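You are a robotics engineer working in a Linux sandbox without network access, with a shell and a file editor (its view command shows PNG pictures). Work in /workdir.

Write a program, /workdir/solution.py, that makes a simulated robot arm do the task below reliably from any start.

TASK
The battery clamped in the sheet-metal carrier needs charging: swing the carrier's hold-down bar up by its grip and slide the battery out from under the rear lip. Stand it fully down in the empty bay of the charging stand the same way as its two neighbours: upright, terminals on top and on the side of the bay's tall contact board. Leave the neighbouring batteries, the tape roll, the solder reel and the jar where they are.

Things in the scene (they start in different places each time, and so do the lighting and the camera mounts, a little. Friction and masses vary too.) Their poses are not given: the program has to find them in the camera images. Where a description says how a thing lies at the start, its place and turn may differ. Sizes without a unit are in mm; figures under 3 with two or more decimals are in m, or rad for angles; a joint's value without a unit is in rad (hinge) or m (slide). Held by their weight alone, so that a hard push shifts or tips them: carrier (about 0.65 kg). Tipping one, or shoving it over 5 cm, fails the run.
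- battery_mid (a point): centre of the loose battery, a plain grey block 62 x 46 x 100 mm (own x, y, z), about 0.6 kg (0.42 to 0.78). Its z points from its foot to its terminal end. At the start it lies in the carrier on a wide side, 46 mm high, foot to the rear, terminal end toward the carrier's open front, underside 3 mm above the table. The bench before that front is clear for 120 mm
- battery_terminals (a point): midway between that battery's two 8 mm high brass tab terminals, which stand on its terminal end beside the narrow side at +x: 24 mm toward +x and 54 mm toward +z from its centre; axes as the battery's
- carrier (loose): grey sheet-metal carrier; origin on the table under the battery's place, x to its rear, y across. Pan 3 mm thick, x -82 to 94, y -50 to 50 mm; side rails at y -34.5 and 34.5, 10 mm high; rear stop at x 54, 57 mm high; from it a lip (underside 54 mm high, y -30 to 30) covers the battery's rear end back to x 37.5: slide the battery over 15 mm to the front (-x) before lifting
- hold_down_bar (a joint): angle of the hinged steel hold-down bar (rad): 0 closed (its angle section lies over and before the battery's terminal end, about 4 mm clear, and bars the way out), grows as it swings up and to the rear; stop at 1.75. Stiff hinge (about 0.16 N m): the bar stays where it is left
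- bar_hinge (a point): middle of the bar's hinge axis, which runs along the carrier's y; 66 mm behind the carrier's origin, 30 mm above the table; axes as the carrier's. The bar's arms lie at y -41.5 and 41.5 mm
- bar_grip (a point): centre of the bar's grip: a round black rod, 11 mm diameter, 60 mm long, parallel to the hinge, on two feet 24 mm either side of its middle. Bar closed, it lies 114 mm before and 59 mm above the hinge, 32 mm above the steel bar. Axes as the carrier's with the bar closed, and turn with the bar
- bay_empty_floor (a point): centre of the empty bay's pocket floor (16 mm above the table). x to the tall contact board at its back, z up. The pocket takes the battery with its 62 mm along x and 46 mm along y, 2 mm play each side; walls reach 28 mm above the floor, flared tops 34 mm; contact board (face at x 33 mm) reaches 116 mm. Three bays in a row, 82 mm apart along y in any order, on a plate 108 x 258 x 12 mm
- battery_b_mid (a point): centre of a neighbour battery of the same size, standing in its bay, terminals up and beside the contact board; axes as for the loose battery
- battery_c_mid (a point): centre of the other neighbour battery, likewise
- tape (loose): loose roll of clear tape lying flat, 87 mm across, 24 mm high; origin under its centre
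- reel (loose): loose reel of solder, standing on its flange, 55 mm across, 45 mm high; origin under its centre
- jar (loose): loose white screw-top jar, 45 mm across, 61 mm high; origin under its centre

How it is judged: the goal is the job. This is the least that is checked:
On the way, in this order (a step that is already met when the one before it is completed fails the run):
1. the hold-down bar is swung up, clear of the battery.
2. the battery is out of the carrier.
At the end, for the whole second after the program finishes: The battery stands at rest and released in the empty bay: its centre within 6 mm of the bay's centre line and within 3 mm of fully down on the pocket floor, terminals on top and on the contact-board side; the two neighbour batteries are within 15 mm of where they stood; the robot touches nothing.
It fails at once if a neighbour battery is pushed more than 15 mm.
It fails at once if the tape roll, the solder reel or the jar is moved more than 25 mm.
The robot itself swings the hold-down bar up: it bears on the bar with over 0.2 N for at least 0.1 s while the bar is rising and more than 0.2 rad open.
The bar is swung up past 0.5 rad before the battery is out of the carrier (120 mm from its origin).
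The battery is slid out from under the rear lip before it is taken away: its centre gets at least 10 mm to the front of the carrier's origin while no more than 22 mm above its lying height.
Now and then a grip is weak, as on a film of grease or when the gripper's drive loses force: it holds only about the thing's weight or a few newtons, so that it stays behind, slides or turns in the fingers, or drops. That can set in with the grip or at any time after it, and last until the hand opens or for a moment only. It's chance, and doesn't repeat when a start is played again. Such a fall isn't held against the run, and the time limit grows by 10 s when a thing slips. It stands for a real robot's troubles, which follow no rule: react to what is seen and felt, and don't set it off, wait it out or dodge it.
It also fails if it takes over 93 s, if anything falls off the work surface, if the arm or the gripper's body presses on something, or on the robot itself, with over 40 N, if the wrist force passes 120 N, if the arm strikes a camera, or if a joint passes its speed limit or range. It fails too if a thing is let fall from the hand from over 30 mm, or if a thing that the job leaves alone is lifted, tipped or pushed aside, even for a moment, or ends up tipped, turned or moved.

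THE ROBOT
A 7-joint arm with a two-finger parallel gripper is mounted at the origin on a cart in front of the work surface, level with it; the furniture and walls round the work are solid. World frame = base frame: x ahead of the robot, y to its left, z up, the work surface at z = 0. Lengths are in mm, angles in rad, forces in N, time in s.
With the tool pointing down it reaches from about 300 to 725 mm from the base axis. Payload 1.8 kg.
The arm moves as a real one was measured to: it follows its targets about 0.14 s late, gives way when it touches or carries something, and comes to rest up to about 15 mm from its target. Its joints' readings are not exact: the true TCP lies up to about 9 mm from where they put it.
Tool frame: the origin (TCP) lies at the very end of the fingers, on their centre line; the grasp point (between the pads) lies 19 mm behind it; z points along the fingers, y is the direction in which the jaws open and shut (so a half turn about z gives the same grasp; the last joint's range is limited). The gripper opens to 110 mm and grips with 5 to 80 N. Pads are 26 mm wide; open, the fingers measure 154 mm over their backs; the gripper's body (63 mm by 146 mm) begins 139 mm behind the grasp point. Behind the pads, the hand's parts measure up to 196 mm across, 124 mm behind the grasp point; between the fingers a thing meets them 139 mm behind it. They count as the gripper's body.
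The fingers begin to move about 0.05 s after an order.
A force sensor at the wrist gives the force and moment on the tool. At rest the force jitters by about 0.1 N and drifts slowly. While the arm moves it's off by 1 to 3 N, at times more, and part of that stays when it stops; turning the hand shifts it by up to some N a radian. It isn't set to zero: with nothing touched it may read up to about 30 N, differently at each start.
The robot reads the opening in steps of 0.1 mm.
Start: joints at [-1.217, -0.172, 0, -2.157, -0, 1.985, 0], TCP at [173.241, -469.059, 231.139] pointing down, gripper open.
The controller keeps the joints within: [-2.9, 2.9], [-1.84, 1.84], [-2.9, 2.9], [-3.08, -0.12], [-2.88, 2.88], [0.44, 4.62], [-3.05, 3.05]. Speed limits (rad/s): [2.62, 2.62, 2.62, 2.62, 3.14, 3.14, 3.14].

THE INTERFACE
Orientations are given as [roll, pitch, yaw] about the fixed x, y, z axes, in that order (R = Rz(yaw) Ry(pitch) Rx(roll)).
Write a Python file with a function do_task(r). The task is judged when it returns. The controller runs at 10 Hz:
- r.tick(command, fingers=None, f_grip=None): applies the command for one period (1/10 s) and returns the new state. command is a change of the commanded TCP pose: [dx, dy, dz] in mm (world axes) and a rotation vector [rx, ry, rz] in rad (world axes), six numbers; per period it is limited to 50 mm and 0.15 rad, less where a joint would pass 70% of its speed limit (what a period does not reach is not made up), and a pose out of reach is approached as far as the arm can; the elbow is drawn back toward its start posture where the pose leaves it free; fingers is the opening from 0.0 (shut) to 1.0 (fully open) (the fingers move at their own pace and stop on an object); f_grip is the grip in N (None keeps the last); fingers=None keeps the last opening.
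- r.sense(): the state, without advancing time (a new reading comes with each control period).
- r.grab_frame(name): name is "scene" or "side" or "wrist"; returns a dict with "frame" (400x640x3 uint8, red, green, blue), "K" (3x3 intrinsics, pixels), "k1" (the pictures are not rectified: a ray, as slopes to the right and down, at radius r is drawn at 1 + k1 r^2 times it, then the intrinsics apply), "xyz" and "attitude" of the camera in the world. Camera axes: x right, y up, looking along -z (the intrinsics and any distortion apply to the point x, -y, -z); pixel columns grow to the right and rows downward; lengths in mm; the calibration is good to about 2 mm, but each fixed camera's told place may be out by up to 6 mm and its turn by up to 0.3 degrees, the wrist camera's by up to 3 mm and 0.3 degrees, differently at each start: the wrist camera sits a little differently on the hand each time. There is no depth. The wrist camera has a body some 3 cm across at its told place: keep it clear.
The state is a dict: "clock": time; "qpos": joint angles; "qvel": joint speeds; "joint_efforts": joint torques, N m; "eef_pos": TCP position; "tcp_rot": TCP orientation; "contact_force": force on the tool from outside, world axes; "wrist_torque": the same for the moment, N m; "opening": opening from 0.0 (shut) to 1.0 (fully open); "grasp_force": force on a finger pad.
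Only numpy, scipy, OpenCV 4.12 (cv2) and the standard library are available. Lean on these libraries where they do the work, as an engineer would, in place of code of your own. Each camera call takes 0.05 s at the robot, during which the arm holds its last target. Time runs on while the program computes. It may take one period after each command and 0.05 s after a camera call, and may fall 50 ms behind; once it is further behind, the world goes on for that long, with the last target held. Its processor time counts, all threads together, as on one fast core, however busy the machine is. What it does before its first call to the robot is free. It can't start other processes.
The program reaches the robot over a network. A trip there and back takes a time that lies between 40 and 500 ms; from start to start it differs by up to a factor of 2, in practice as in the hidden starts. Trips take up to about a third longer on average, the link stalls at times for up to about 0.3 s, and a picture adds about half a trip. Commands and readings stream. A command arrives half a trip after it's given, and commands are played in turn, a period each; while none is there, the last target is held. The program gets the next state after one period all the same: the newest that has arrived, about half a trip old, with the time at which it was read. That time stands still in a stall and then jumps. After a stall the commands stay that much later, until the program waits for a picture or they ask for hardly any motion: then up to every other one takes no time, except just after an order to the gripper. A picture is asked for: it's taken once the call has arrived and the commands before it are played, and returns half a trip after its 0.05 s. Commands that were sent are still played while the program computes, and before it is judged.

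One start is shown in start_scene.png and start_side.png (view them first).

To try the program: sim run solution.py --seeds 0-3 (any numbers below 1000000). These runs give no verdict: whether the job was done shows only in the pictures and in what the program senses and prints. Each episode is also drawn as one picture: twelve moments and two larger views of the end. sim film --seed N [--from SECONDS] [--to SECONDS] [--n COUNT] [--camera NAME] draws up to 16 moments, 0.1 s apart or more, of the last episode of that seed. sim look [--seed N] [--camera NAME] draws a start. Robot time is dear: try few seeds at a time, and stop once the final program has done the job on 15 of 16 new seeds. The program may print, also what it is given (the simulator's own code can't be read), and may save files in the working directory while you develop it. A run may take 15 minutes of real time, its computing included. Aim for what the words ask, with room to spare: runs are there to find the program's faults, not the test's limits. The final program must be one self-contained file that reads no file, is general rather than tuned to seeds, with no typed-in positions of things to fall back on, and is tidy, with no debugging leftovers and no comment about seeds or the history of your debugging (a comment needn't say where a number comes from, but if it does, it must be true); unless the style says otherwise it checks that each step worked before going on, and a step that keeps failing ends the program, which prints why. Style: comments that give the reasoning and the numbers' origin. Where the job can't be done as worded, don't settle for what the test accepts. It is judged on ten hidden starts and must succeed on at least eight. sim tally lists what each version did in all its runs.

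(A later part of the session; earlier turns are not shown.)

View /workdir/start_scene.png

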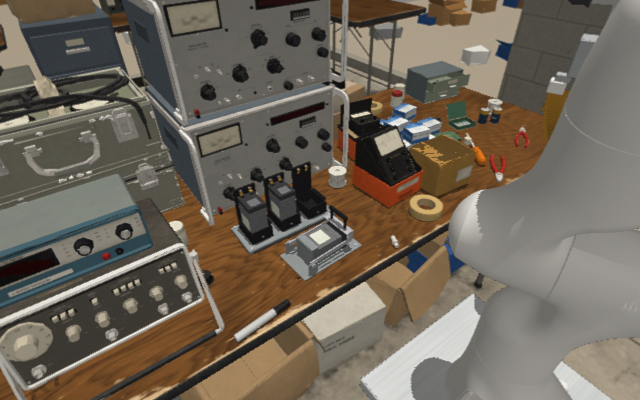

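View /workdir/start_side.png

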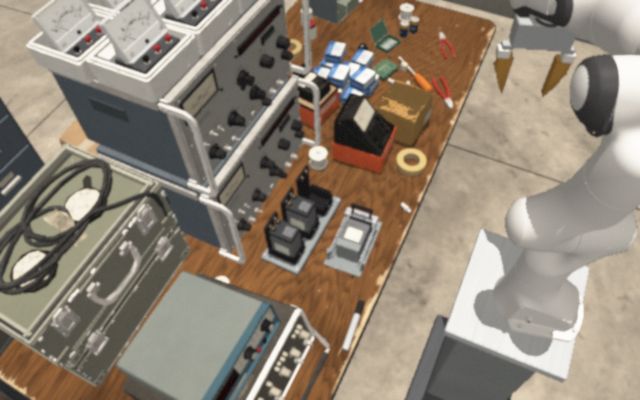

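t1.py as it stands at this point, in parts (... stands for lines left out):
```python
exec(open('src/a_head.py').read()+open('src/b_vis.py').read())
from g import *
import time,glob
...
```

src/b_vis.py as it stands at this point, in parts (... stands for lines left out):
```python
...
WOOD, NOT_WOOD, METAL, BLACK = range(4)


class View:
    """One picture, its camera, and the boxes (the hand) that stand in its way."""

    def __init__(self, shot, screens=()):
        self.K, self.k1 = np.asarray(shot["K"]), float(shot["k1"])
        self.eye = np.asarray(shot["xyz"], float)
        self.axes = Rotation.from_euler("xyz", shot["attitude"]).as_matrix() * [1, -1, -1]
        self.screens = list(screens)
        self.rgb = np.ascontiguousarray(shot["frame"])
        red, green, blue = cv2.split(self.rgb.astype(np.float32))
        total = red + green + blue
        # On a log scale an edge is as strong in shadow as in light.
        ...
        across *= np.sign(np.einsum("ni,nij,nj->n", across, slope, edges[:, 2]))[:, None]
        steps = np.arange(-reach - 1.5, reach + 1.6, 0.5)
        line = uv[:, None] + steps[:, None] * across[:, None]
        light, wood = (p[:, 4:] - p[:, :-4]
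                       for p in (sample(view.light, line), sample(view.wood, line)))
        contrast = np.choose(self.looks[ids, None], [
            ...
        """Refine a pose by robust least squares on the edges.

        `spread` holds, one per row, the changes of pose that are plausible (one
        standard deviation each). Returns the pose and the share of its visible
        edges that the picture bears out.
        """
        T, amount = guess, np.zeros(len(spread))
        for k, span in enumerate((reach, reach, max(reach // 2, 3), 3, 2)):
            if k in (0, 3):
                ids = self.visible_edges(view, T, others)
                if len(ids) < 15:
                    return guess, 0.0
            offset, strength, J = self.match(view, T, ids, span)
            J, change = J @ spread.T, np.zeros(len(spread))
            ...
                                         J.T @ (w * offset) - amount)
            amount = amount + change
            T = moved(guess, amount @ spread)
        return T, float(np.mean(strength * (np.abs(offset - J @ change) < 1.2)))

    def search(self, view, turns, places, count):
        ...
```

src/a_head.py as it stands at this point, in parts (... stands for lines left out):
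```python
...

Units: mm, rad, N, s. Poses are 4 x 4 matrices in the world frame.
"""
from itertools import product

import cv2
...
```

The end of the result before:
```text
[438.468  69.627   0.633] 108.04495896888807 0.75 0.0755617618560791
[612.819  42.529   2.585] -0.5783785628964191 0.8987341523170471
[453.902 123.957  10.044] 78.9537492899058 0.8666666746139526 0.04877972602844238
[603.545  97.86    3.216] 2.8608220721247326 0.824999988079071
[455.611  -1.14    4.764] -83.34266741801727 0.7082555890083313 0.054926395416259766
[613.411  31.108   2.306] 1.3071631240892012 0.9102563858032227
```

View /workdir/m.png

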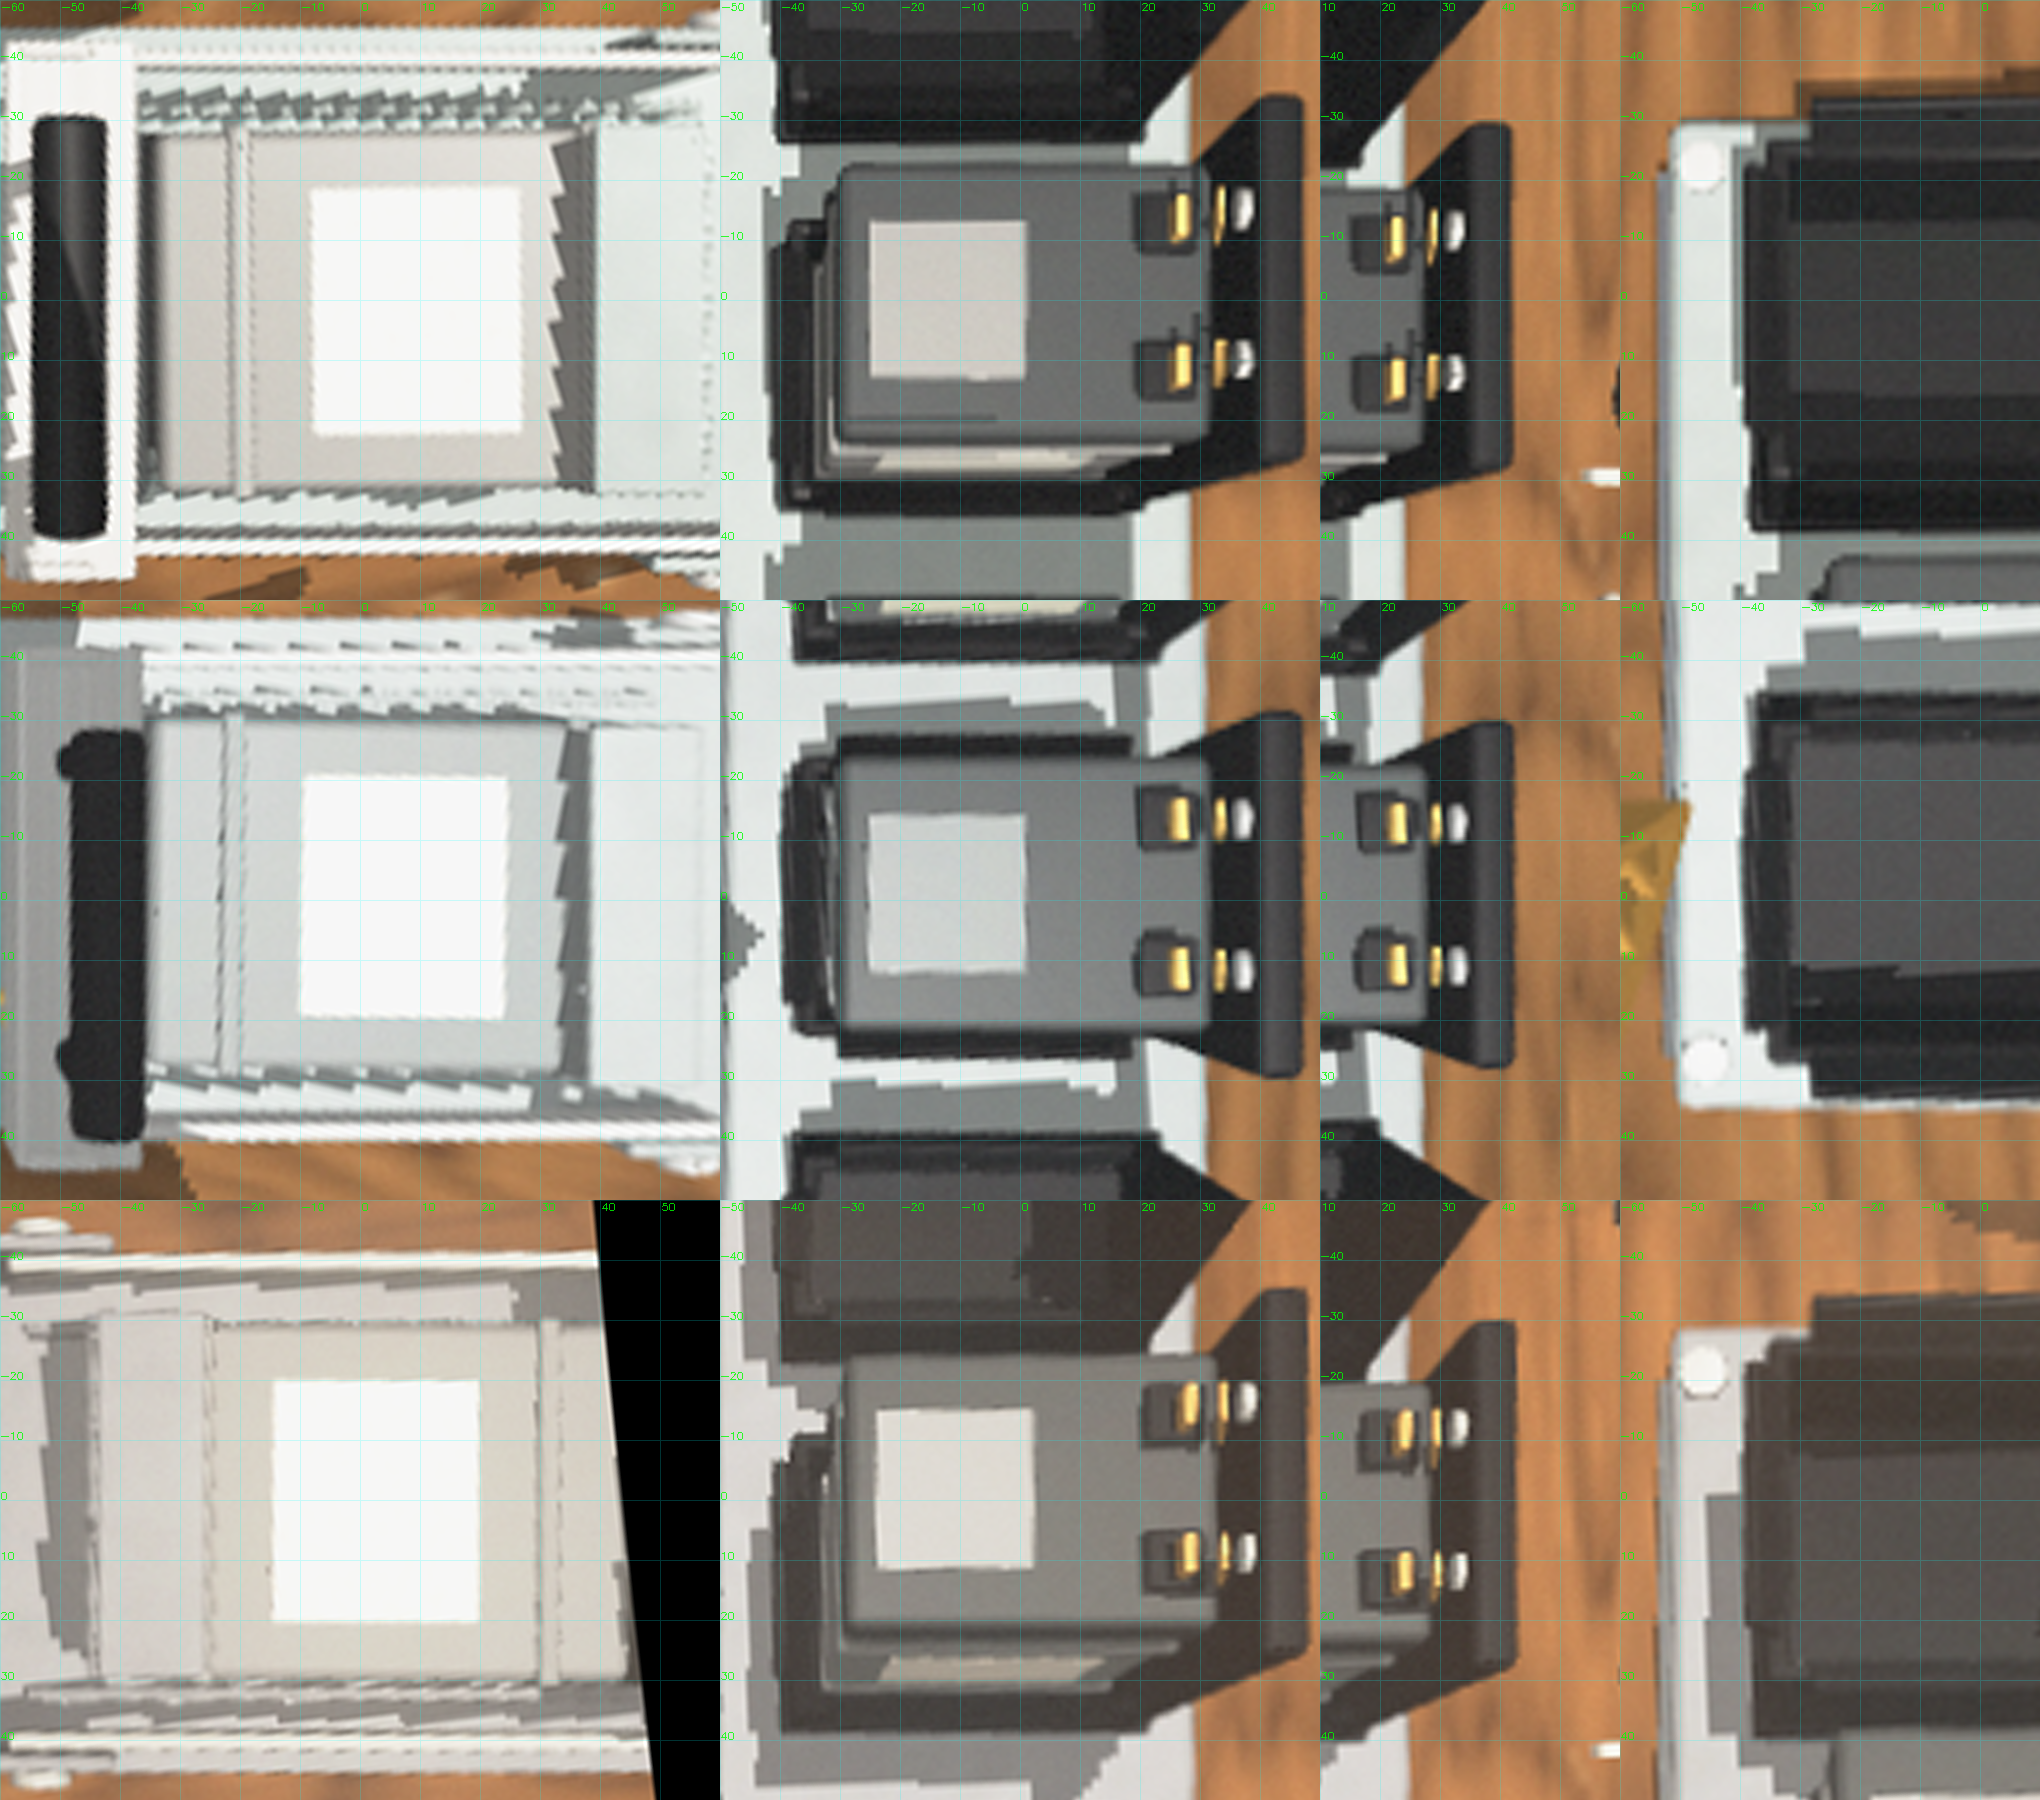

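```bash
cd /workdir; python3 - <<'E'
s=open('src/b_vis.py').read()
a=s.index("        light, wood = (p[:, 4:]");b=s.index("        appeal =")
s=s[:a]+'''        rgb, wood = sample(self.colour(view), line), sample(view.wood, line)
        rise = (rgb[:, 4:] - rgb[:, :-4]) / (rgb.mean((1, 2), keepdims=True) + 25)
        size, light = np.sqrt((rise ** 2).mean(2)), rise.mean(2)
        looks = self.looks[ids, None]
        contrast = np.choose(looks, [size, -light, light, size])
        left, mid, right = contrast[:, :-2], contrast[:, 1:-1], contrast[:, 2:]
        steps = steps[3:-3]
        strength = np.clip((mid - 0.03) / 0.08, 0, 1) * ((mid >= left) & (mid > right))
        strength *= (looks != ON_WOOD) | (wood[:, 6:] - wood[:, :-6] > 0.35)
'''.replace('self.colour(view)','view.rgb')+s[b:]
s=s.replace('''np.ascontiguousarray(shot["frame"])
        red, green, blue = cv2.split(self.rgb.astype(np.float32))''','''np.ascontiguousarray(shot["frame"], np.float32)
        red, green, blue = cv2.split(self.rgb)''')
s=s.replace("return guess, 0.0","return Fit(guess, 0.0, 0.0)")
s=s.replace("        return T, float(np.mean(strength * (np.abs(offset - J @ change) < 1.2)))","""        support = strength * (np.abs(offset - J @ change) < 1.2)
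        return Fit(T, support.mean(), (support - 0.4).sum())""")
s=s.replace('''        standard deviation each). Returns the pose and the share of its visible
        edges that the picture bears out.
''','''        standard deviation each); `others` are boxes that may hide the thing.
''')
s=s.replace('''range(4)


class View''','''range(4)

# share: how much of the visible edges the picture bears out (0 to 1).
# evidence: edge points found beyond chance, for choosing between rival poses.
Fit = namedtuple("Fit", "pose share evidence")


class View''')
s+='''def battery_model():
    """The block, and its labels and terminal pads as measured in wrist pictures."""
    m = Model()
    m.box((pose(), BATTERY - 0.3), ANY, 5)          # its edges are slightly rounded
    m.rectangle(np.array([-13, 0, 50]), 13 * X, 13 * Y, LIGHTER, 2)
    for side in (-1, 1):
        m.rectangle(np.array([0, 23 * side, -8]), 18 * Z, 21 * side * X, LIGHTER)
        m.rectangle(np.array([24, 12 * side, 51]), 5 * X, 5 * Y, DARKER)
    m.patch(NOT_WOOD, (-25, 25), (-18, 18), (-44, 0, 44))
    m.patch(METAL, (-13, 13), (0,), (-25, 25))
    return m


def bar_pose(angle):
    """Frame of the hold-down bar in the carrier's frame."""
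    return pose(HINGE, angle * Y)


def carrier_model(angle):
    """The carrier with its bar at the given angle."""
    m = Model()
    m.box(block((-82, 94), (-50, 50), (0, 3)), ON_WOOD, 4)
    m.rectangle(np.array([47, 0, 57]), 9.5 * X, 30 * Y, ANY, 6)
    m.solids += [block((37.5, 57), (-30, 30), (3, 57))]
    for y in (-1, 1):
        m.solids += [block((-50, 54), (33 * y, 36 * y), (3, 10)),
                     block((54, 78), (43 * y, 50 * y), (3, 40))]
    m.solids += placed(bar_pose(angle), [
        block((-128, -102), (-44, 44), (8, 28)), block((-120, -108), (-30, 30), (28, 65)),
        block((-125, 6), (40, 43), (-6, 27)), block((-125, 6), (-43, -40), (-6, 27))])
    x, _, z = apply(bar_pose(angle), GRIP)
    m.patch(BLACK, (x,), (-24, -12, 0, 12, 24), (z,))
    m.patch(METAL, (-76, 0, 40, 88), (-44, 0, 44), (3,))
    m.patch(WOOD, (-92, 104), (-40, 0, 40), (0,))
    m.patch(WOOD, (-70, 0, 80), (-60, 60), (0,))
    return m


def rod_model(towards):
    """Outline of the bar's round grip as seen from a direction in the carrier's axes."""
    m = Model()
    m.rectangle(np.zeros(3), 5.5 * unit(np.cross(Y, towards)), 30 * Y, DARKER, 2)
    return m


def seat(bay):
    """Pose, in the stand's frame, of a battery fully down in a bay."""
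    return pose((0, bay, BAY_FLOOR + BATTERY[2]))


def stand_model(filled):
    """The stand with batteries in the given bays; board tops as measured in pictures."""
    m = Model()
    m.box(block((-54, 54), (-129, 129), (0, 12)), ON_WOOD, 5)
    for y in BAYS:
        m.box(block((33, 41), (y - 29, y + 29), (12, BAY_FLOOR + 116)), ON_WOOD, 4)
        m.solids.append(block((-40, 33), (y - 32, y + 32), (12, BAY_RIM)))
        m.patch(BLACK, (35,), (y - 22, y + 22), (130,))
    for y in filled:
        m.include(BATTERY_MODEL, seat(y))
    m.patch(METAL, (-48,), np.linspace(-120, 120, 7), (12,))
    m.patch(NOT_WOOD, (-20, 20), (-100, 0, 100), (16,))
    m.patch(WOOD, (-64,), np.linspace(-120, 120, 5), (0,))
    m.patch(WOOD, (-48, -35), (-140, 140), (0,))
    return m


BATTERY_MODEL = battery_model()
# The half turns that leave the battery's outline unchanged.
HALF_TURNS = [pose()] + [pose(turn=np.pi * axis) for axis in (Z, X, Y)]
# Plausible errors of a first guess. Height and level are not quite known even for
# a thing on the bench, as the camera's pose carries the joints' reading errors.
LEVEL = np.diag([8, 8, 4, 0.006, 0.006, 0.08])
LOOSE = np.diag([8, 8, 4, 0.08, 0.08, 0.08])
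SEEN = 0.5                                  # least share of edges for a sighting


'''
open('src/b_vis.py','w').write(s)
s=open('src/a_head.py').read()
s=s.replace("from itertools","from collections import namedtuple\nfrom itertools")
open('src/a_head.py','w').write(s)
E
cat > src/c_arm.py <<'E'
# --------------------------------------------------------------------- arm

# Modified Denavit-Hartenberg rows (a, d, twist) of the Franka arm, ending at the TCP.
LINKS = list(zip((0, 0, 0, 82.5, -82.5, 0, 88), (333, 0, 316, 0, 384, 0, 348.3),
                 np.array([0, -1, 1, 1, -1, 1, 1]) * np.pi / 2))
FLANGE = 241.3                              # behind the TCP
JOINT_LOW = np.array([-2.9, -1.84, -2.9, -3.08, -2.88, 0.44, -3.05])
JOINT_HIGH = np.array([2.9, 1.84, 2.9, -0.12, 2.88, 4.62, 3.05])
SI = np.array([1e-3, 1e-3, 1e-3, 1, 1, 1])

# The servo, as estimated from torques and lags in slow free moves: springs at the
# joints and at the flange, and the torque each joint needs to move either way.
JOINT_SPRINGS = np.diag([40.0, 30, 50, 25, 35, 25, 10])
FLANGE_SPRINGS = np.diag([400.0, 400, 400, 15, 15, 15])
DRAG_LOW = np.array([-1.3, -2.25, -0.3, -0.5, -0.7, -0.42, -0.34])
DRAG_HIGH = np.array([0.9, 0.25, 0.65, 1.3, 0.9, 0.22, 0.4])
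DRAG_SLOPE = 500.0                          # N m / rad: reverses within about 2 mm
ELBOW_RETURN = 0.06                         # share of the elbow's swing undone per period


def kinematics(q):
    """TCP pose and its Jacobian (in m and rad)."""
    T, frames = np.eye(4), []
    for (a, d, twist), c, s in zip(LINKS, np.cos(q), np.sin(q)):
        ct, st = np.cos(twist), np.sin(twist)
        T = T @ np.array([[c, -s, 0, a], [s * ct, c * ct, -st, -d * st],
                          [s * st, c * st, ct, d * ct], [0, 0, 0, 1]])
        frames.append(T[:3, 2:].T)
    axes, origins = np.transpose(frames, (1, 0, 2))
    return T, np.vstack([np.cross(axes, T[:3, 3] - origins).T / 1000, axes.T])


# The jaws always close horizontally, so a "stance" of five numbers places the hand:
# grasp point x, y, z; yaw of the camera's side (not wrapped, as the last joint has
# stops); and lean of the wrist toward that side.

def stance(point, yaw, lean):
    return np.r_[point, yaw, lean]


def shifted(h, shift):
    return h + np.r_[shift, 0, 0]


def tool(h):
    """TCP pose of a stance."""
    down = np.diag([1.0, -1, -1, 1])
    down[2, 3] = -PAD_BACK
    return pose(h[:3], h[3] * Z) @ pose(turn=h[4] * Y) @ down


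def backed(h, distance):
    """The stance drawn back along the fingers."""
    return shifted(h, -distance * tool(h)[:3, 2])


def hand_boxes(gap):
    """Wedge-shaped fingers (in steps), their holders and the body, in the tool frame."""
    boxes = [block((-32, 32), (-73, 73), (-FLANGE, -158))]
    for s in (-1, 1):
        for front, back, thick, wide in ((0, 20, 10, 13), (20, 50, 22, 13),
                                         (50, 118, 36, 13), (118, 158, 43, 19)):
            boxes.append(block((-wide, wide), (s * gap / 2, s * (gap / 2 + thick)),
                               (-back, -front)))
    return boxes


def outline(boxes, step=25):
    """Points along the edges of boxes, for testing clearance."""
    points = []
    for B, half in boxes:
        grid = np.array(list(product(*(np.linspace(-1, 1, int(2 * s / step) + 2) for s in half))))
        points.append(apply(B, grid[(np.abs(grid) == 1).sum(1) > 1] * half))
    return np.vstack(points)


@lru_cache
def hand_points(gap):
    """Outline of the hand with its camera and the wrist, in the tool frame."""
    camera = (pose((73, -15, -221)), np.full(3, 20.0))
    wrist = block((-45, 45), (-45, 45), (-400, -FLANGE))
    return np.vstack([outline(hand_boxes(gap) + [camera], 35), outline([wrist], 50)])


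class Arm:
    """Moves the hand through stances.

    The arm is soft (about 0.5 N/mm) and its joints stick, so each command is the
    wanted pose plus the deflection that carries the load and overcomes friction.
    """

    def __init__(self, robot):
        self.robot = robot
        self.state = robot.sense()
        self.home = np.array(self.state["qpos"])
        self.command = self.tcp()
        self.goal = np.zeros(5)
        self.goal = self.here()
        self.drag = np.zeros(7)             # friction torque being fed forward
        self.trim = np.zeros(7)             # torque the model was found to lack
        self.load = 0.0
        self.held = None                    # width of what the fingers should be holding
        self.gap, self.squeeze = STROKE, 20.0
        self.force_limit = 25.0
        self.tare()
        # A picture takes one and a half trips and 0.05 s; the arm lags 0.14 s more.
        start = self.state["clock"]
        robot.grab_frame("wrist")
        self.lag = int(np.clip(round((robot.sense()["clock"] - start) / 0.15) + 2, 3, 8))

    def tcp(self):
        T = pose(self.state["eef_pos"])
        T[:3, :3] = Rotation.from_euler("xyz", self.state["tcp_rot"]).as_matrix()
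        return T

    def here(self):
        """The measured stance."""
        T = self.tcp()
        yaw = self.goal[3] + wrap(heading(T[:3, 1]) + np.pi / 2 - self.goal[3])
        return stance(apply(T, -PAD_BACK * Z), yaw, np.arctan2(-T[2, 0], -T[2, 2]))

    def opening(self):
        return self.state["opening"] * STROKE

    def tare(self):
        self.zero = np.array(self.state["contact_force"])

    def force(self):
        return self.state["contact_force"] - self.zero

    def servo(self):
        """Jacobian, its pseudo-inverse, the elbow's free motion and the joint stiffness."""
        T, J = kinematics(self.state["qpos"])
        flange = J.copy()
        flange[:3] += np.cross(J[3:].T, -FLANGE / 1000 * T[:3, 2]).T
        stiffness = JOINT_SPRINGS + flange.T @ FLANGE_SPRINGS @ flange
        return J, np.linalg.pinv(J), np.linalg.svd(J)[2][-1], stiffness

    def step(self, goal):
        """One control period toward a stance."""
        J, inverse, free, stiffness = self.servo()
        give = np.linalg.inv(stiffness)
        wanted = tool(goal)
        travel = inverse @ (difference(wanted, tool(self.goal)) * SI)
        # Which way each joint turns also depends on the elbow's swing: take the swing
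        # at which friction and the controller's pull on the elbow are in balance.
        pull = ELBOW_RETURN * free[1:6] @ (self.home - self.state["qpos"])[1:6]
        swings = np.linspace(-0.1, 0.1, 801)
        drags = np.clip(self.drag + DRAG_SLOPE * (travel + np.outer(swings, free)),
                        DRAG_LOW, DRAG_HIGH)
        self.drag = drags[np.abs((drags - self.drag) @ give @ free + swings - pull).argmin()]
        self.trim *= np.exp(-np.abs(travel).max() / 0.5)    # it only holds nearby
        torque = self.drag + self.trim + J[2] * self.load
        change = difference(moved(wanted, J @ give @ torque / SI), self.command)
        # Stay inside the controller's limits, or it would silently drop part of a step.
        change /= max(1, np.linalg.norm(change[:3]) / 48, np.linalg.norm(change[3:]) / 0.145,
                      np.abs(inverse @ (change * SI)).max() / 0.16)
        self.goal, self.command = goal, moved(self.command, change)
        self.state = self.robot.tick(change, self.gap / STROKE, self.squeeze)
        if self.held and self.opening() < self.held - 6:
            self.held, self.load = None, 0.0
            raise Retry("it slipped out of the fingers")

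    def follow(self, path, periods):
        """Run along path(0..1) with a trapezoidal speed; stop on a hard contact."""
        speed = np.convolve(np.ones(max(1, int(np.ceil(periods)))), [1, 2, 2, 2, 1])
        limit = max(self.force_limit, np.linalg.norm(self.force()) + 10)
        for share in np.cumsum(speed) / speed.sum():
            self.step(path(share))
            if np.linalg.norm(self.force()) > limit:
                self.step(self.here())
                raise Retry("the hand ran into something")

    def move(self, goal, speed=280.0):
        start, way = self.goal, goal - self.goal
        seconds = max(np.linalg.norm(way[:3]) / speed, np.linalg.norm(way[3:]) / 1.25)
        if seconds > 1e-4:
            self.follow(lambda share: start + share * way, 10 * seconds)

    def rest(self):
        """Wait until the commands have been played and the hand is still."""
        for k in range(self.lag + 10):
            before = self.state
            self.step(self.goal)
            elapsed = self.state["clock"] - before["clock"]
            shift = np.linalg.norm(np.subtract(self.state["eef_pos"], before["eef_pos"]))
            if k + 1 >= self.lag and shift < 6 * elapsed:
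                break

    def settle(self, tolerance, tries=3):
        """Bring the freely hanging hand to within `tolerance` mm of its goal."""
        self.rest()
        for _ in range(tries):
            error = difference(tool(self.goal), self.tcp())
            # A turn counts by the shift it makes 70 mm away, at the battery's foot.
            if max(np.linalg.norm(error[:3]), 70 * np.linalg.norm(error[3:])) < tolerance:
                break
            J, inverse, free, stiffness = self.servo()
            # The springs' present stretch tells how hard each stuck joint is pushed.
            steady = self.trim + J[2] * self.load
            stretch = inverse @ (difference(self.command, self.tcp()) * SI)
            stretch += free * (free @ np.linalg.solve(stiffness, self.drag + steady))
            pushed = stiffness @ stretch - steady
            drag = np.clip(pushed, DRAG_LOW, DRAG_HIGH)
            self.trim += pushed - drag
            self.drag = np.clip(drag + DRAG_SLOPE * inverse @ (error * SI), DRAG_LOW, DRAG_HIGH)
            self.step(self.goal)
            self.rest()

    def fingers(self, gap, squeeze=None):
        """Open or close, and wait until the fingers have stopped."""
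        self.gap, self.squeeze, self.held = gap, squeeze or self.squeeze, None
        for k in range(self.lag + 20):
            before, clock = self.opening(), self.state["clock"]
            self.step(self.goal)
            still = abs(self.opening() - before) < 5 * (self.state["clock"] - clock)
            if abs(self.opening() - gap) < 2 or (k + 1 >= self.lag and still):
                break

    def grip(self, width, squeeze):
        self.tare()
        self.fingers(0.0, squeeze)
        if abs(self.opening() - width) > 4:
            raise Retry(f"the fingers closed to {self.opening():.0f} mm, not {width:.0f}")
        self.held = width

    def release(self, gap):
        """Stop pushing, so that the hand does not spring away, and let go."""
        self.load, self.held = 0.0, None
        self.goal = self.here()
        self.drag = (DRAG_LOW + DRAG_HIGH) / 2
        self.step(self.goal)
        self.step(self.goal)
        self.fingers(gap)

    def look(self):
        shot = self.robot.grab_frame("wrist")
        self.state = self.robot.sense()
        return View(shot, placed(self.tcp(), hand_boxes(self.opening())))

    def reaches(self, h):
        """Whether the stance leaves every joint 0.1 rad of its range."""
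        wanted, q = tool(h), self.home.copy()
        q[0] = heading(h)
        q[6] = q[0] - h[3]
        for _ in range(10):
            T, J = kinematics(q)
            error, free = difference(wanted, T) * SI, np.linalg.svd(J)[2][-1]
            change = np.linalg.pinv(J) @ error + free * (free[1:6] @ (self.home - q)[1:6])
            q += change / max(1, np.abs(change).max() / 0.5)
        return np.abs(error).max() < 0.01 and np.all((q > JOINT_LOW + 0.1) & (q < JOINT_HIGH - 0.1))


E
sed -i 's/^from itertools/from functools import lru_cache\nfrom itertools/' src/a_head.py
cat > src/d_job.py <<'E'
# --------------------------------------------------------------------- job

# Keep-out boxes round the bench's fixed equipment, triangulated from the two fixed
# cameras: the instrument stack behind, the meter on the right, the two instruments
# on the left. The things of the job are searched for in the free area between.
FURNITURE = [block((690, 1100), (-260, 230), (0, 800)),
             block((658, 700), (195, 230), (0, 600)), block((655, 700), (-250, -210), (0, 600)),
             block((455, 700), (-420, -215), (0, 90)), block((500, 700), (-420, -215), (0, 175)),
             block((375, 700), (315, 700), (0, 200)), block((450, 700), (360, 700), (0, 290))]
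FREE_AREA = ((340, 680), (-220, 310))
BENCH = block((300, 1100), (-900, 900), (-50, 0))
OVERVIEW = stance((440, 50, 330), 0, -8 * DEG)      # the wrist camera sees the free area

BATTERY_POINTS = outline([(pose(), BATTERY)], 20)
BAR_CLEAR = 1.15        # from here on the bar's front is behind the battery's lip
BAR_SQUEEZE = 8.0       # the bar takes 1.3 N; the rod has to turn between the pads
SQUEEZE = 70.0
SLIDE = 32.0            # twice the 15 mm that frees the battery from the lip
BAY_LEAN = -15 * DEG    # keeps the wrist camera away from the instruments behind the stand
HOVER = np.array([-9.0, 0.0, BAY_RIM - BAY_FLOOR + 14])     # off the board, above the rim


class Job:
    def __init__(self, robot):
        self.arm = Arm(robot)
        self.bar = 0.0
        self.carrier = self.stand = self.stand_model = self.bay = None
        self.battery = None                 # where it was last seen or put
        self.in_hand = None                 # its pose in the tool frame while gripped

    # -- getting about

    def obstacles(self):
        return FURNITURE + self.carrier_boxes + placed(self.stand, self.stand_model.solids)

    def note_carrier(self, T, bar):
        self.carrier, self.bar = T, bar
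        self.carrier_model = carrier_model(bar)
        self.carrier_boxes = placed(T, self.carrier_model.solids)

    def room(self, h, gap):
        """Clearance of the hand in a stance."""
        return clearance(apply(tool(h), hand_points(gap)), self.obstacles() + [BENCH])

    def travel(self, goal, margin=18.0):
        """Go to a stance by the lowest way that keeps clear of everything."""
        arm, boxes = self.arm, self.obstacles() + [BENCH]
        points = hand_points(round(max(arm.opening(), arm.gap)))
        if arm.held:
            points = np.vstack([points, apply(self.in_hand, BATTERY_POINTS)])
        elif self.battery is not None:
            boxes.append((self.battery, BATTERY))

        def room(*stances):
            return clearance(np.vstack([apply(tool(h), points) for h in stances]), boxes)

        start = arm.goal
        need = min(margin, room(start) - 2, room(goal) - 2)
        for z in min(start[2], goal[2]) + np.arange(0, 300, 20):
            a, b = (shifted(h, max(z - h[2], 0) * Z) for h in (start, goal))
            if room(*np.linspace(a, b, 10)) > need:
                for h in (a, b, goal):
                    arm.move(h)
                return
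        raise Retry("there is no clear way for the hand")

    # -- seeing

    @staticmethod
    def places(step, heights=(0,)):
        return np.array(list(product(*(np.arange(*span, step) for span in FREE_AREA), heights)))

    def survey(self):
        """Find the carrier, the stand and its empty bay."""
        self.arm.move(OVERVIEW, 330)
        self.arm.rest()
        view, places = self.arm.look(), self.places(8)
        model = carrier_model(0.0)
        _, guess = model.search(view, yaws(6 * DEG), places, 1)[0]
        carrier = model.fit(view, guess, LEVEL, [(guess @ self.lying(), BATTERY)])
        _, guess = stand_model(()).search(view, yaws(4 * DEG), places, 1)[0]
        models = {bay: stand_model([y for y in BAYS if y != bay]) for bay in BAYS}
        fits = {bay: m.fit(view, guess, LEVEL) for bay, m in models.items()}
        self.bay = max(BAYS, key=lambda bay: fits[bay].evidence)
        if min(carrier.share, fits[self.bay].share) < SEEN:
            raise Retry("the carrier or the stand is not to be seen")
        self.note_carrier(carrier.pose, 0.0)
        self.stand, self.stand_model = fits[self.bay].pose, models[self.bay]
        self.battery = self.carrier @ self.lying()

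    @staticmethod
    def lying():
        """The clamped battery in the carrier's frame, up to the side its terminals are on."""
        T = pose((0, 0, 3 + BATTERY[1]))
        T[:3, :3] = np.c_[Y, -Z, -X]
        return T

    def see_carrier(self, view):
        fit = self.carrier_model.fit(view, self.carrier, LEVEL, [(self.battery, BATTERY)], 12)
        if fit.share > SEEN:
            self.note_carrier(fit.pose, self.bar)
        return fit.share > SEEN

    def see_stand(self, view):
        others = self.carrier_boxes + [(self.battery, BATTERY)]
        starts = [pose(shift) @ self.stand for shift in (0 * X, 5 * X, -5 * X, 5 * Y, -5 * Y)]
        fit = self.best_fit(self.stand_model, view, starts, LEVEL, others)
        if fit.share < SEEN:
            raise Retry("the stand is not to be seen")
        self.stand = fit.pose

    def see_bar(self, view):
        """Note the bar's angle from where its black grip is, and return the grip's centre."""
        def blackness(angle):
            rod = apply(self.carrier @ bar_pose(angle), GRIP + np.outer(np.arange(-24, 25, 6), Y))
            return np.mean(view.black[view.index(view.project(rod))] * view.sees(rod))

        angles = np.arange(-0.12, 1.9, 0.03)
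        black = np.array([blackness(a) for a in angles])
        # The rod is 0.09 rad thick as seen from the hinge: a narrow dark ridge.
        ridge = np.convolve(black, [-1, -0.5, 0, 1, 1, 1, 0, -0.5, -1], "valid")
        guess = self.carrier @ pose(apply(bar_pose(angles[4 + ridge.argmax()]), GRIP))
        fit = rod_model(local(guess, view.eye)).fit(view, guess, np.diag([5, 5, 1, 0, 0, 0.02]))
        if fit.share < SEEN:
            raise Retry("the bar's grip is not to be seen")
        self.note_carrier(self.carrier, self.bar_angle(fit.pose[:3, 3]))
        return fit.pose[:3, 3]

    def bar_angle(self, grip):
        x, _, z = local(self.carrier, grip) - HINGE
        return np.arctan2(z, -x) - np.arctan2(GRIP[2], -GRIP[0])

    @staticmethod
    def best_fit(model, view, guesses, spread, others=(), reach=8):
        return max((model.fit(view, T, spread, others, reach) for T in guesses),
                   key=lambda fit: fit.evidence)

    def see_battery(self, view):
        """Refine the resting battery's pose, and tell from its marks which way round it is."""
        others = self.obstacles()[len(FURNITURE):]
        steps = np.arange(-15, 16, 3)
        places = self.battery[:3, 3] + np.array(list(product(steps, steps, (0,))))
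        guesses = []
        for half_turn in HALF_TURNS:
            turns = np.array([(pose(turn=a * DEG * Z) @ self.battery @ half_turn)[:3, :3]
                              for a in (-5, 0, 5)])
            guesses.append(BATTERY_MODEL.search(view, turns, places, 1)[0][1])
        flat = np.abs(self.battery[2, :3]).max() > np.cos(2 * DEG)
        fit = self.best_fit(BATTERY_MODEL, view, guesses, LEVEL if flat else LOOSE, others, 6)
        if fit.share < SEEN:
            raise Retry("the battery is not where it should be")
        self.battery = fit.pose

    def see_in_hand(self, view):
        """Measure how the battery sits between the pads, where it can slide and pitch."""
        T = self.arm.tcp()
        axes = np.kron(np.eye(2), T[:3, :3].T)
        guess = T @ self.in_hand
        fit = BATTERY_MODEL.fit(view, guess, np.diag([3, 3, 2, 0.004, 0.01, 0.004]) @ axes)
        if fit.share < 0.7:
            steps = np.arange(-72, 73, 4)
            places = guess[:3, 3] + np.array(list(product(steps, (0,), steps))) @ T[:3, :3].T
            pitches = Rotation.from_rotvec(np.outer(np.arange(-100, 101, 5) * DEG, T[:3, 1]))
            found = BATTERY_MODEL.search(view, pitches.as_matrix() @ guess[:3, :3], places, 6)
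            slipped = self.best_fit(BATTERY_MODEL, view, [B for _, B in found],
                                    np.diag([5, 2, 8, 0.004, 0.1, 0.004]) @ axes)
            if slipped.evidence > fit.evidence + 8:
                fit = slipped
        if fit.share < SEEN:
            raise Retry("the battery is not to be seen in the hand")
        self.battery, self.in_hand = fit.pose, relative(T, fit.pose)

    def find_battery(self):
        """Search the whole free area for the battery, resting on any face."""
        arm = self.arm
        self.battery = None
        arm.gap = STROKE
        self.travel(shifted(OVERVIEW, -60 * Z))
        arm.rest()
        view, guesses = arm.look(), []
        for turn, height in ((0 * X, 50), (90 * DEG * X, 23), (90 * DEG * Y, 31)):
            turns = yaws(7.5 * DEG) @ pose(turn=turn)[:3, :3]
            places = self.places(6, (height,))
            guesses += [B for _, B in BATTERY_MODEL.search(view, turns, places, 5)]
        guesses.append(self.stand @ seat(self.bay))
        neighbours = [(self.stand @ seat(y), BATTERY) for y in BAYS if y != self.bay]
        guesses = [B for B in guesses if clearance(B[None, :3, 3], neighbours) > 15]
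        fit = self.best_fit(BATTERY_MODEL, view, guesses, LOOSE, self.obstacles()[len(FURNITURE):])
        if fit.share < SEEN:
            raise Retry("the battery is nowhere to be seen")
        self.battery = fit.pose
        self.see_carrier(view)

    # -- the hold-down bar

    def raise_bar(self):
        arm = self.arm

        def on_grip(angle):
            return stance(apply(self.carrier @ bar_pose(angle), GRIP), yaw, 0)

        yaw = wrap(2 * heading(self.carrier[:3, 1])) / 2
        arm.gap = STROKE
        self.travel(shifted(on_grip(self.bar), 65 * Z))
        arm.rest()
        view = arm.look()
        if not self.see_carrier(view):
            raise Retry("the carrier is not to be seen")
        grip = self.see_bar(view)
        if self.bar > BAR_CLEAR:
            return
        # As far as there is room for the hand, but short of the stop at 1.75.
        start = self.bar
        end = next((a for a in (1.6, 1.5, 1.4) if self.room(on_grip(a), 20) > 20), 1.3)
        arm.gap = 36.0
        arm.move(stance(grip + 4 * Z, yaw, 0), 120)
        arm.settle(2.0)
        try:
            arm.grip(11.0, BAR_SQUEEZE)
            offset = arm.goal - on_grip(start)
            arm.follow(lambda share: on_grip(start + share * (end - start)) + offset,
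                       13 * (end - start))
            arm.rest()
        finally:
            self.note_carrier(self.carrier, self.bar_angle(arm.here()[:3] - 4 * Z))
            arm.release(21.0)               # the steel bar is close behind one finger
            arm.move(shifted(arm.goal, 45 * Z), 150)
        if self.bar < BAR_CLEAR:
            raise Retry("the bar did not come up")

    # -- picking the battery up

    def slide(self):
        """The shift that takes the battery out from under the lip (zero if it is free)."""
        x, y, z = local(self.carrier, self.battery[:3, 3])
        under = -24 < x < 15 and abs(y) < 15 and z < 40
        return -self.carrier[:3, 0] * (x + SLIDE) * under

    def grips(self):
        """Ways to grip the resting battery, the best first, as (stance, width)."""
        B = self.battery
        up = np.abs(B[2, :3]).argmax()
        if up == 2:
            # Near the top, so that the fingers stay thin between the neighbours, and
            # above the centre of mass. Only the first leads straight to the bay.
            point = B[:3, 3] + 33 * B[:3, 2] * np.sign(B[2, 2])
            options = [(0, BAY_LEAN), (0, -5 * DEG), (0, -30 * DEG)]
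            options += product((2, 1, -1), (0, -25 * DEG, 25 * DEG))
            for quarter, lean in options:
                yaw = wrap(heading(B[:3, 0]) + quarter * np.pi / 2)
                yield stance(point, yaw, lean), 2 * BATTERY[1 - quarter % 2]
        else:
            # Leaning toward the terminal end, so that the quarter turn ends with the
            # opposite lean; 11 mm above the centre, to pass over the carrier's rails.
            point = B[:3, 3] + 11 * Z + 6 * B[:3, 2]
            for leans in ((42, 36, 30, 50, 24), (0, -25)):
                for side, lean in product((1, -1), leans):
                    yield (stance(point, heading(side * B[:3, 2]), side * lean * DEG),
                           2 * BATTERY[1 - up])

    def choose_grip(self):
        """The best grip that the hand has room for, as (stance, width, opening)."""
        for spare, margin in ((26, 12), (14, 5)):
            for h, width in self.grips():
                gap = width + spare
                # The finger ends have to come close to things; the rest does not.
                points = hand_points(gap)
                behind = points[points[:, 2] < -60]
                way = (h, backed(h, 60), shifted(h, self.slide()))
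                room = clearance(np.vstack([apply(tool(g), behind) for g in way]), self.obstacles())
                if room > margin and self.room(h, gap) > -3 and self.arm.reaches(h):
                    return h, width, gap
        raise Retry("the hand cannot get at the battery")

    def pick(self):
        arm = self.arm
        h, width, gap = self.choose_grip()
        # Look from close by in the same posture, so that the joints' errors cancel.
        for _ in range(3):
            arm.gap, before = gap, h
            self.travel(shifted(backed(h, 55), 15 * Z))
            arm.rest()
            view = arm.look()
            self.see_battery(view)
            if np.linalg.norm(local(self.carrier, self.battery[:3, 3])) < 80:
                self.see_carrier(view)
            h, width, gap = self.choose_grip()
            if np.abs(h - before)[3:].max() < 15 * DEG:
                break
        else:
            raise Retry("it is not clear which way round the battery lies")
        arm.gap = gap
        arm.move(backed(h, 35), 150)
        arm.move(h, 100)
        arm.settle(2.0)
        self.in_hand = self.squared(relative(arm.tcp(), self.battery))
        arm.grip(width, SQUEEZE)
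        for _ in range(3):
            if not self.slide().any():
                break
            # Carrying half its weight halves the drag on the loose carrier.
            arm.load = WEIGHT / 2
            arm.move(shifted(arm.goal, self.slide()), 70)
            arm.rest()
            view = arm.look()
            self.see_in_hand(view)
            self.see_carrier(view)
        if self.slide().any():
            raise Retry("the battery does not come out from under the lip")
        arm.load = WEIGHT
        arm.move(shifted(arm.goal, 28 * Z), 100)
        arm.rest()
        arm.load = float(np.clip(-arm.force()[2], 4.1, 7.7))
        self.see_in_hand(arm.look())

    @staticmethod
    def squared(H):
        """A pose in the tool frame once the pads have centred and aligned it."""
        face = H[:3, np.abs(H[1, :3]).argmax()]
        return moved(H, np.r_[-H[1, 3] * Y, np.cross(face * np.sign(face[1]), Y)])

    # -- putting it down

    def holding(self, centre, yaw, up=Z):
        """The stance that holds the battery's centre at a point, its own axis `up` upward."""
        axis = self.in_hand[:3, :3] @ up
        h = stance((0, 0, 0), yaw, np.arctan2(-axis[0], -axis[2]))
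        return shifted(h, centre - (tool(h) @ self.in_hand)[:3, 3])

    def over_bay(self, offset):
        return self.holding(apply(self.stand @ seat(self.bay), offset), heading(self.stand[:3, 0]))

    def fits_bay(self):
        """Whether the battery can go into the bay as it is held."""
        h = self.over_bay((0, 0, 0))
        facing = (tool(h) @ self.in_hand)[:3, 0] @ self.stand[:3, 0]
        return (facing > 0.95 and -50 * DEG < h[4] < 2 * DEG and self.room(h, 56) > 2
                and self.arm.reaches(h))

    def choose_place(self):
        """A stance that rests the battery on the clear bench before the carrier."""
        arm, boxes = self.arm, self.obstacles()
        spots = apply(self.carrier, [(x, y, 0) for x in (-142, -162) for y in (0, -30, 30)])
        # Away from the bench's edge, in case it topples.
        spots = sorted(spots, key=lambda p: max(FREE_AREA[0][0] + 100 - p[0], 0))
        turns = sorted(np.arange(-180, 181, 15) * DEG, key=abs)
        # Upright and ready for the grip that leads to the bay; failing that, on any face.
        for up, ready in ((Z, True), (Z, False), (Y, False), (-Y, False), (X, False), (-X, False)):
            if (abs((self.in_hand[:3, :3] @ up)[1]) > 0.5
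                    or abs(self.holding(Z, 0, up)[4]) > 70 * DEG):
                continue
            for turn, spot in product(turns, spots):
                h = self.holding(np.r_[spot[:2], abs(BATTERY @ up)], arm.goal[3] + turn, up)
                B = tool(h) @ self.in_hand
                regrip = stance(apply(B, 33 * Z), heading(B[:3, 0]), BAY_LEAN)
                if ready and (abs(regrip[3] - heading(spot)) > 2.7 or self.room(regrip, 72) < 15):
                    continue
                # Lying, it must point the way it did in the carrier to be gripped again.
                if up[2] == 0 and B[:3, 2] @ self.carrier[:3, 0] > -0.7:
                    continue
                if (clearance(apply(B, BATTERY_POINTS), boxes) > 15
                        and min(self.room(g, 88) for g in (h, backed(h, 30))) > 14
                        and arm.reaches(h) and arm.reaches(shifted(h, 60 * Z))):
                    return h
        raise Failed("there is no room to put the battery down")

    def press_down(self, h, speed):
        """Lower the battery to a stance and on until its weight is borne."""
        arm = self.arm
        for beyond in (12, 20, 28):         # 12 mm of the arm's give is about its weight
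            arm.move(shifted(h, -beyond * Z), speed)
            arm.rest()
            if arm.force()[2] > -0.5 * arm.load:
                return
        raise Retry("the battery does not come to rest on anything")

    def set_down(self):
        arm = self.arm
        for _ in range(3):
            h = self.choose_place()
            centre = (tool(h) @ self.in_hand)[:3, 3]
            up = np.round((tool(h) @ self.in_hand)[2, :3])
            self.travel(shifted(h, 22 * Z))
            arm.rest()
            self.see_in_hand(arm.look())
            planned, h = h, self.holding(centre, h[3], up)
            if abs(h[4] - planned[4]) < 8 * DEG:
                break
        else:
            raise Retry("the battery keeps turning in the fingers")
        self.press_down(h, 60)
        self.let_go(arm.held + 26)

    def let_go(self, gap):
        """Release the battery where it rests and take the fingers clear of it."""
        arm = self.arm
        self.battery = arm.tcp() @ self.in_hand
        arm.release(gap)
        top = apply(self.battery, BATTERY_POINTS)[:, 2].max()
        arm.move(shifted(arm.goal, max(top + 45 - arm.goal[2], 0) * Z), 180)

    def insert(self):
        arm = self.arm
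        # Turn while still low over the clear bench, then cross to the bay.
        turned = np.r_[arm.goal[:3], self.over_bay(HOVER)[3:]]
        if self.room(turned, 46) > 20 and arm.reaches(turned):
            self.travel(turned)
        self.travel(self.over_bay(HOVER - 8 * X))
        for _ in range(3):
            arm.move(self.over_bay(HOVER), 80)
            arm.rest()
            # Battery and stand in one picture: the camera's own errors cancel.
            view = arm.look()
            self.see_in_hand(view)
            self.see_stand(view)
            if not self.fits_bay():
                raise Retry("the battery has turned in the fingers")
            # The board has no flare, so aim half a millimetre off it.
            arm.move(self.over_bay((-0.5, 0, HOVER[2] - 8)), 40)
            arm.settle(1.2)
            h = self.over_bay((-0.5, 0, 0))
            self.press_down(h, 50)
            if arm.here()[2] - h[2] < 6:
                self.let_go(60.0)
                return
        raise Retry("the battery jams in the bay")

    def seated(self):
        """Whether the battery is seen to stand in the bay as it should."""
        arm = self.arm
        if np.linalg.norm(local(self.stand @ seat(self.bay), self.battery[:3, 3])) > 20:
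            return False
        arm.gap = STROKE
        self.travel(stance(apply(self.stand @ seat(self.bay), (-25, 0, 105)),
                           heading(self.stand[:3, 0]), BAY_LEAN))
        arm.rest()
        view = arm.look()
        self.see_stand(view)
        self.see_battery(view)
        error = difference(self.battery, self.stand @ seat(self.bay))
        return (np.linalg.norm(error[:2]) < 5 and error[2] < 5
                and np.linalg.norm(error[3:]) < 8 * DEG)

    def charge(self):
        """Take the battery to the bay from wherever it is."""
        arm = self.arm
        for _ in range(5):
            if not arm.held:
                if self.battery is None:
                    self.find_battery()
                if self.seated():
                    return
                self.pick()
            if self.fits_bay():
                self.insert()
            else:
                self.set_down()
        raise Failed("regripping does not get the battery into the bay")

    def recover(self):
        """After a mishap, make ready to look for the battery again."""
        arm = self.arm
        arm.rest()
        if arm.held and arm.force()[2] < -2.5 and not self.slide().any():
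            return                          # it still hangs in the fingers
        arm.release(min(max(arm.opening() + 14, arm.gap), STROKE))
        arm.move(shifted(arm.goal, max(190 - arm.goal[2], 0) * Z), 180)
        self.battery = None


def persist(name, step, tries, recover=None):
    """Run a step until it works."""
    for attempt in range(tries):
        try:
            if attempt and recover:
                recover()
            return step()
        except Retry as trouble:
            print(f"{name}: {trouble}")
    raise Failed(f"{name} failed {tries} times")


def do_task(r):
    cv2.setNumThreads(1)
    job = Job(r)
    try:
        persist("finding the things", job.survey, 2)
        persist("raising the bar", job.raise_bar, 4)
        persist("moving the battery", job.charge, 6, job.recover)
        print("Done: the battery stands in the bay.")
    except Failed as reason:
        print(f"Stopped: {reason}.")
E
cat > src/z_dev.py <<'E'

# ---- dev harness
import pickle, time, traceback, sys
np.set_printoptions(precision=2,suppress=True,linewidth=170)
_do=do_task
def do_task(r):
    rec=dict(ticks=[],views=[],ev=[]); tag='%d'%int(abs(r.sense()['contact_force'][0])*1e4); J=[None]
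    def ev(s): rec['ev'].append('%5.1f %s'%(r.sense()['clock'],s))
    def wrapm(cls,n,after):
        f=getattr(cls,n)
        def g(self,*a,**k):
            t=time.process_time()
            if cls is Job: J[0]=self
            try: o=f(self,*a,**k)
            except Retry as e:
                if not hasattr(e,'s'): e.s=1; ev('!! %s %s'%(n,e))
                raise
            after(self,a,o,time.process_time()-t); return o
        setattr(cls,n,g)
    wrapm(Arm,'step',lambda s,a,o,t:rec['ticks'].append((s.goal,s.here(),s.force(),s.state,s.command,s.held)))
    def vi(s,a,o,t): s.rec=dict(shot=a[0],screens=s.screens,fits=[],t=r.sense()['clock'],state=r.sense(),job={k:v for k,v in vars(J[0]).items() if isinstance(v,(np.ndarray,float))}); rec['views'].append(s.rec)
    wrapm(View,'__init__',vi)
    wrapm(Model,'fit',lambda s,a,o,t:a[0].rec['fits'].append((s,o,a[3] if len(a)>3 else ())))
    for n in ('settle','grip','release'): wrapm(Arm,n,lambda s,a,o,t,n=n:ev('%s err %s F %s open %.1f gf %.1f'%(n,difference(s.tcp(),tool(s.goal))*[1,1,1,57,57,57],s.force(),s.opening(),s.state['grasp_force'])))
    P=lambda T:np.r_[T[:3,3],Rotation.from_matrix(T[:3,:3]).as_rotvec()/DEG]
    H=lambda h:h/[1,1,1,DEG,DEG]
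    for n,f in dict(survey=lambda s,o:(P(s.carrier),P(s.stand),s.bay),see_carrier=lambda s,o:(P(s.carrier),o),see_stand=lambda s,o:P(s.stand),see_bar=lambda s,o:(local(s.carrier,o),s.bar),raise_bar=lambda s,o:s.bar,
        see_battery=lambda s,o:(P(s.battery),'carrier',local(s.carrier,s.battery[:3,3]),'bay',local(s.stand@seat(s.bay),s.battery[:3,3])),see_in_hand=lambda s,o:(P(s.in_hand),local(s.carrier,s.battery[:3,3]),s.arm.force()),find_battery=lambda s,o:P(s.battery),
        choose_grip=lambda s,o:(H(o[0]),o[2]),choose_place=lambda s,o:H(o),press_down=lambda s,o:(P(s.arm.tcp()@s.in_hand),local(s.stand@seat(s.bay),(s.arm.tcp()@s.in_hand)[:3,3]),s.arm.force())).items():
        def aft(s,a,o,t,n=n,f=f):
            v=f(s,o); ev('%s (%.2f) %s'%(n,t,' '.join(map(str,v)) if isinstance(v,tuple) else v))
        wrapm(Job,n,aft)
    if 'hook' in globals(): hook(r,J,ev)
    try: _do(r)
    except Exception: print(traceback.format_exc())
    finally:
        for v in rec['views']:
            best={}
            for m,o,oth in v['fits']:
                k=len(m.edges)
                if k not in best or o.evidence>best[k][1][2]: best[k]=(vars(m),tuple(o),oth)
            v['fits']=list(best.values())
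        pickle.dump(rec,open('data/r_%s.pkl'%tag,'wb')); print('tag',tag,rec['ev'][-1][-30:])
E
cat > mk.sh <<'E'
cat src/a_head.py src/b_vis.py src/c_arm.py src/d_job.py > solution.py; cat solution.py src/z_dev.py > dev.py
E
cat > show.py <<'E'
import sys,pickle
from solution import *
from g import plot
rec=pickle.load(open(f'data/r_{sys.argv[1]}.pkl','rb'));print('\n'.join(rec['ev']));ims=[]
sel=eval(sys.argv[2]) if len(sys.argv)>2 else range(len(rec['views']))
for i in sel:
    v=rec['views'][i];V=View(v['shot'],v['screens']);im=v['shot']['frame'][...,::-1].copy();txt='#%d t%.1f'%(i,v['t'])
    for (d,o,oth),c in zip(v['fits'],[(0,255,0),(255,0,255),(255,255,0),(0,0,255)]):
        m=Model();vars(m).update(d);ids=m.visible_edges(V,o[0],oth);txt+=' | %.2f %.0f'%o[1:]
        for p in V.project(apply(o[0],m.edges[ids,0])): cv2.circle(im,tuple(int(x) for x in np.round(p*16)),14,c,-1,16,4)
    cv2.putText(im,txt,(5,390),0,.6,(0,255,255),2);ims.append(im)
while len(ims)%3: ims.append(ims[0]*0)
cv2.imwrite('m.png',np.vstack([np.hstack(ims[i:i+3]) for i in range(0,len(ims),3)]))
E
sh mk.sh; sim run dev.py --seeds 0 | tee out.txt; python3 show.py $(grep -oP 'tag \K\d+' out.txt)
```

View /workdir/m.png

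```text
seed 0: ran (5.96 s, 1.14 s of it while the program computed)
  peaks (forces smoothed over 0.04 s; joint_speed as a share of its limit): {'wrist_N': 1.66, 'joint_speed': 0.27}
  printed:
    finding the things: the carrier or the stand is not to be seen
    finding the things: the carrier or the stand is not to be seen
    Stopped: finding the things failed 2 times.
    tag 24074 or the stand is not to be seen
seed 0 drawn, picture: /workdir/pics/film_6_0.png
1 run
  3.6 !! survey the carrier or the stand is not to be seen
  4.6 !! survey the carrier or the stand is not to be seen
```

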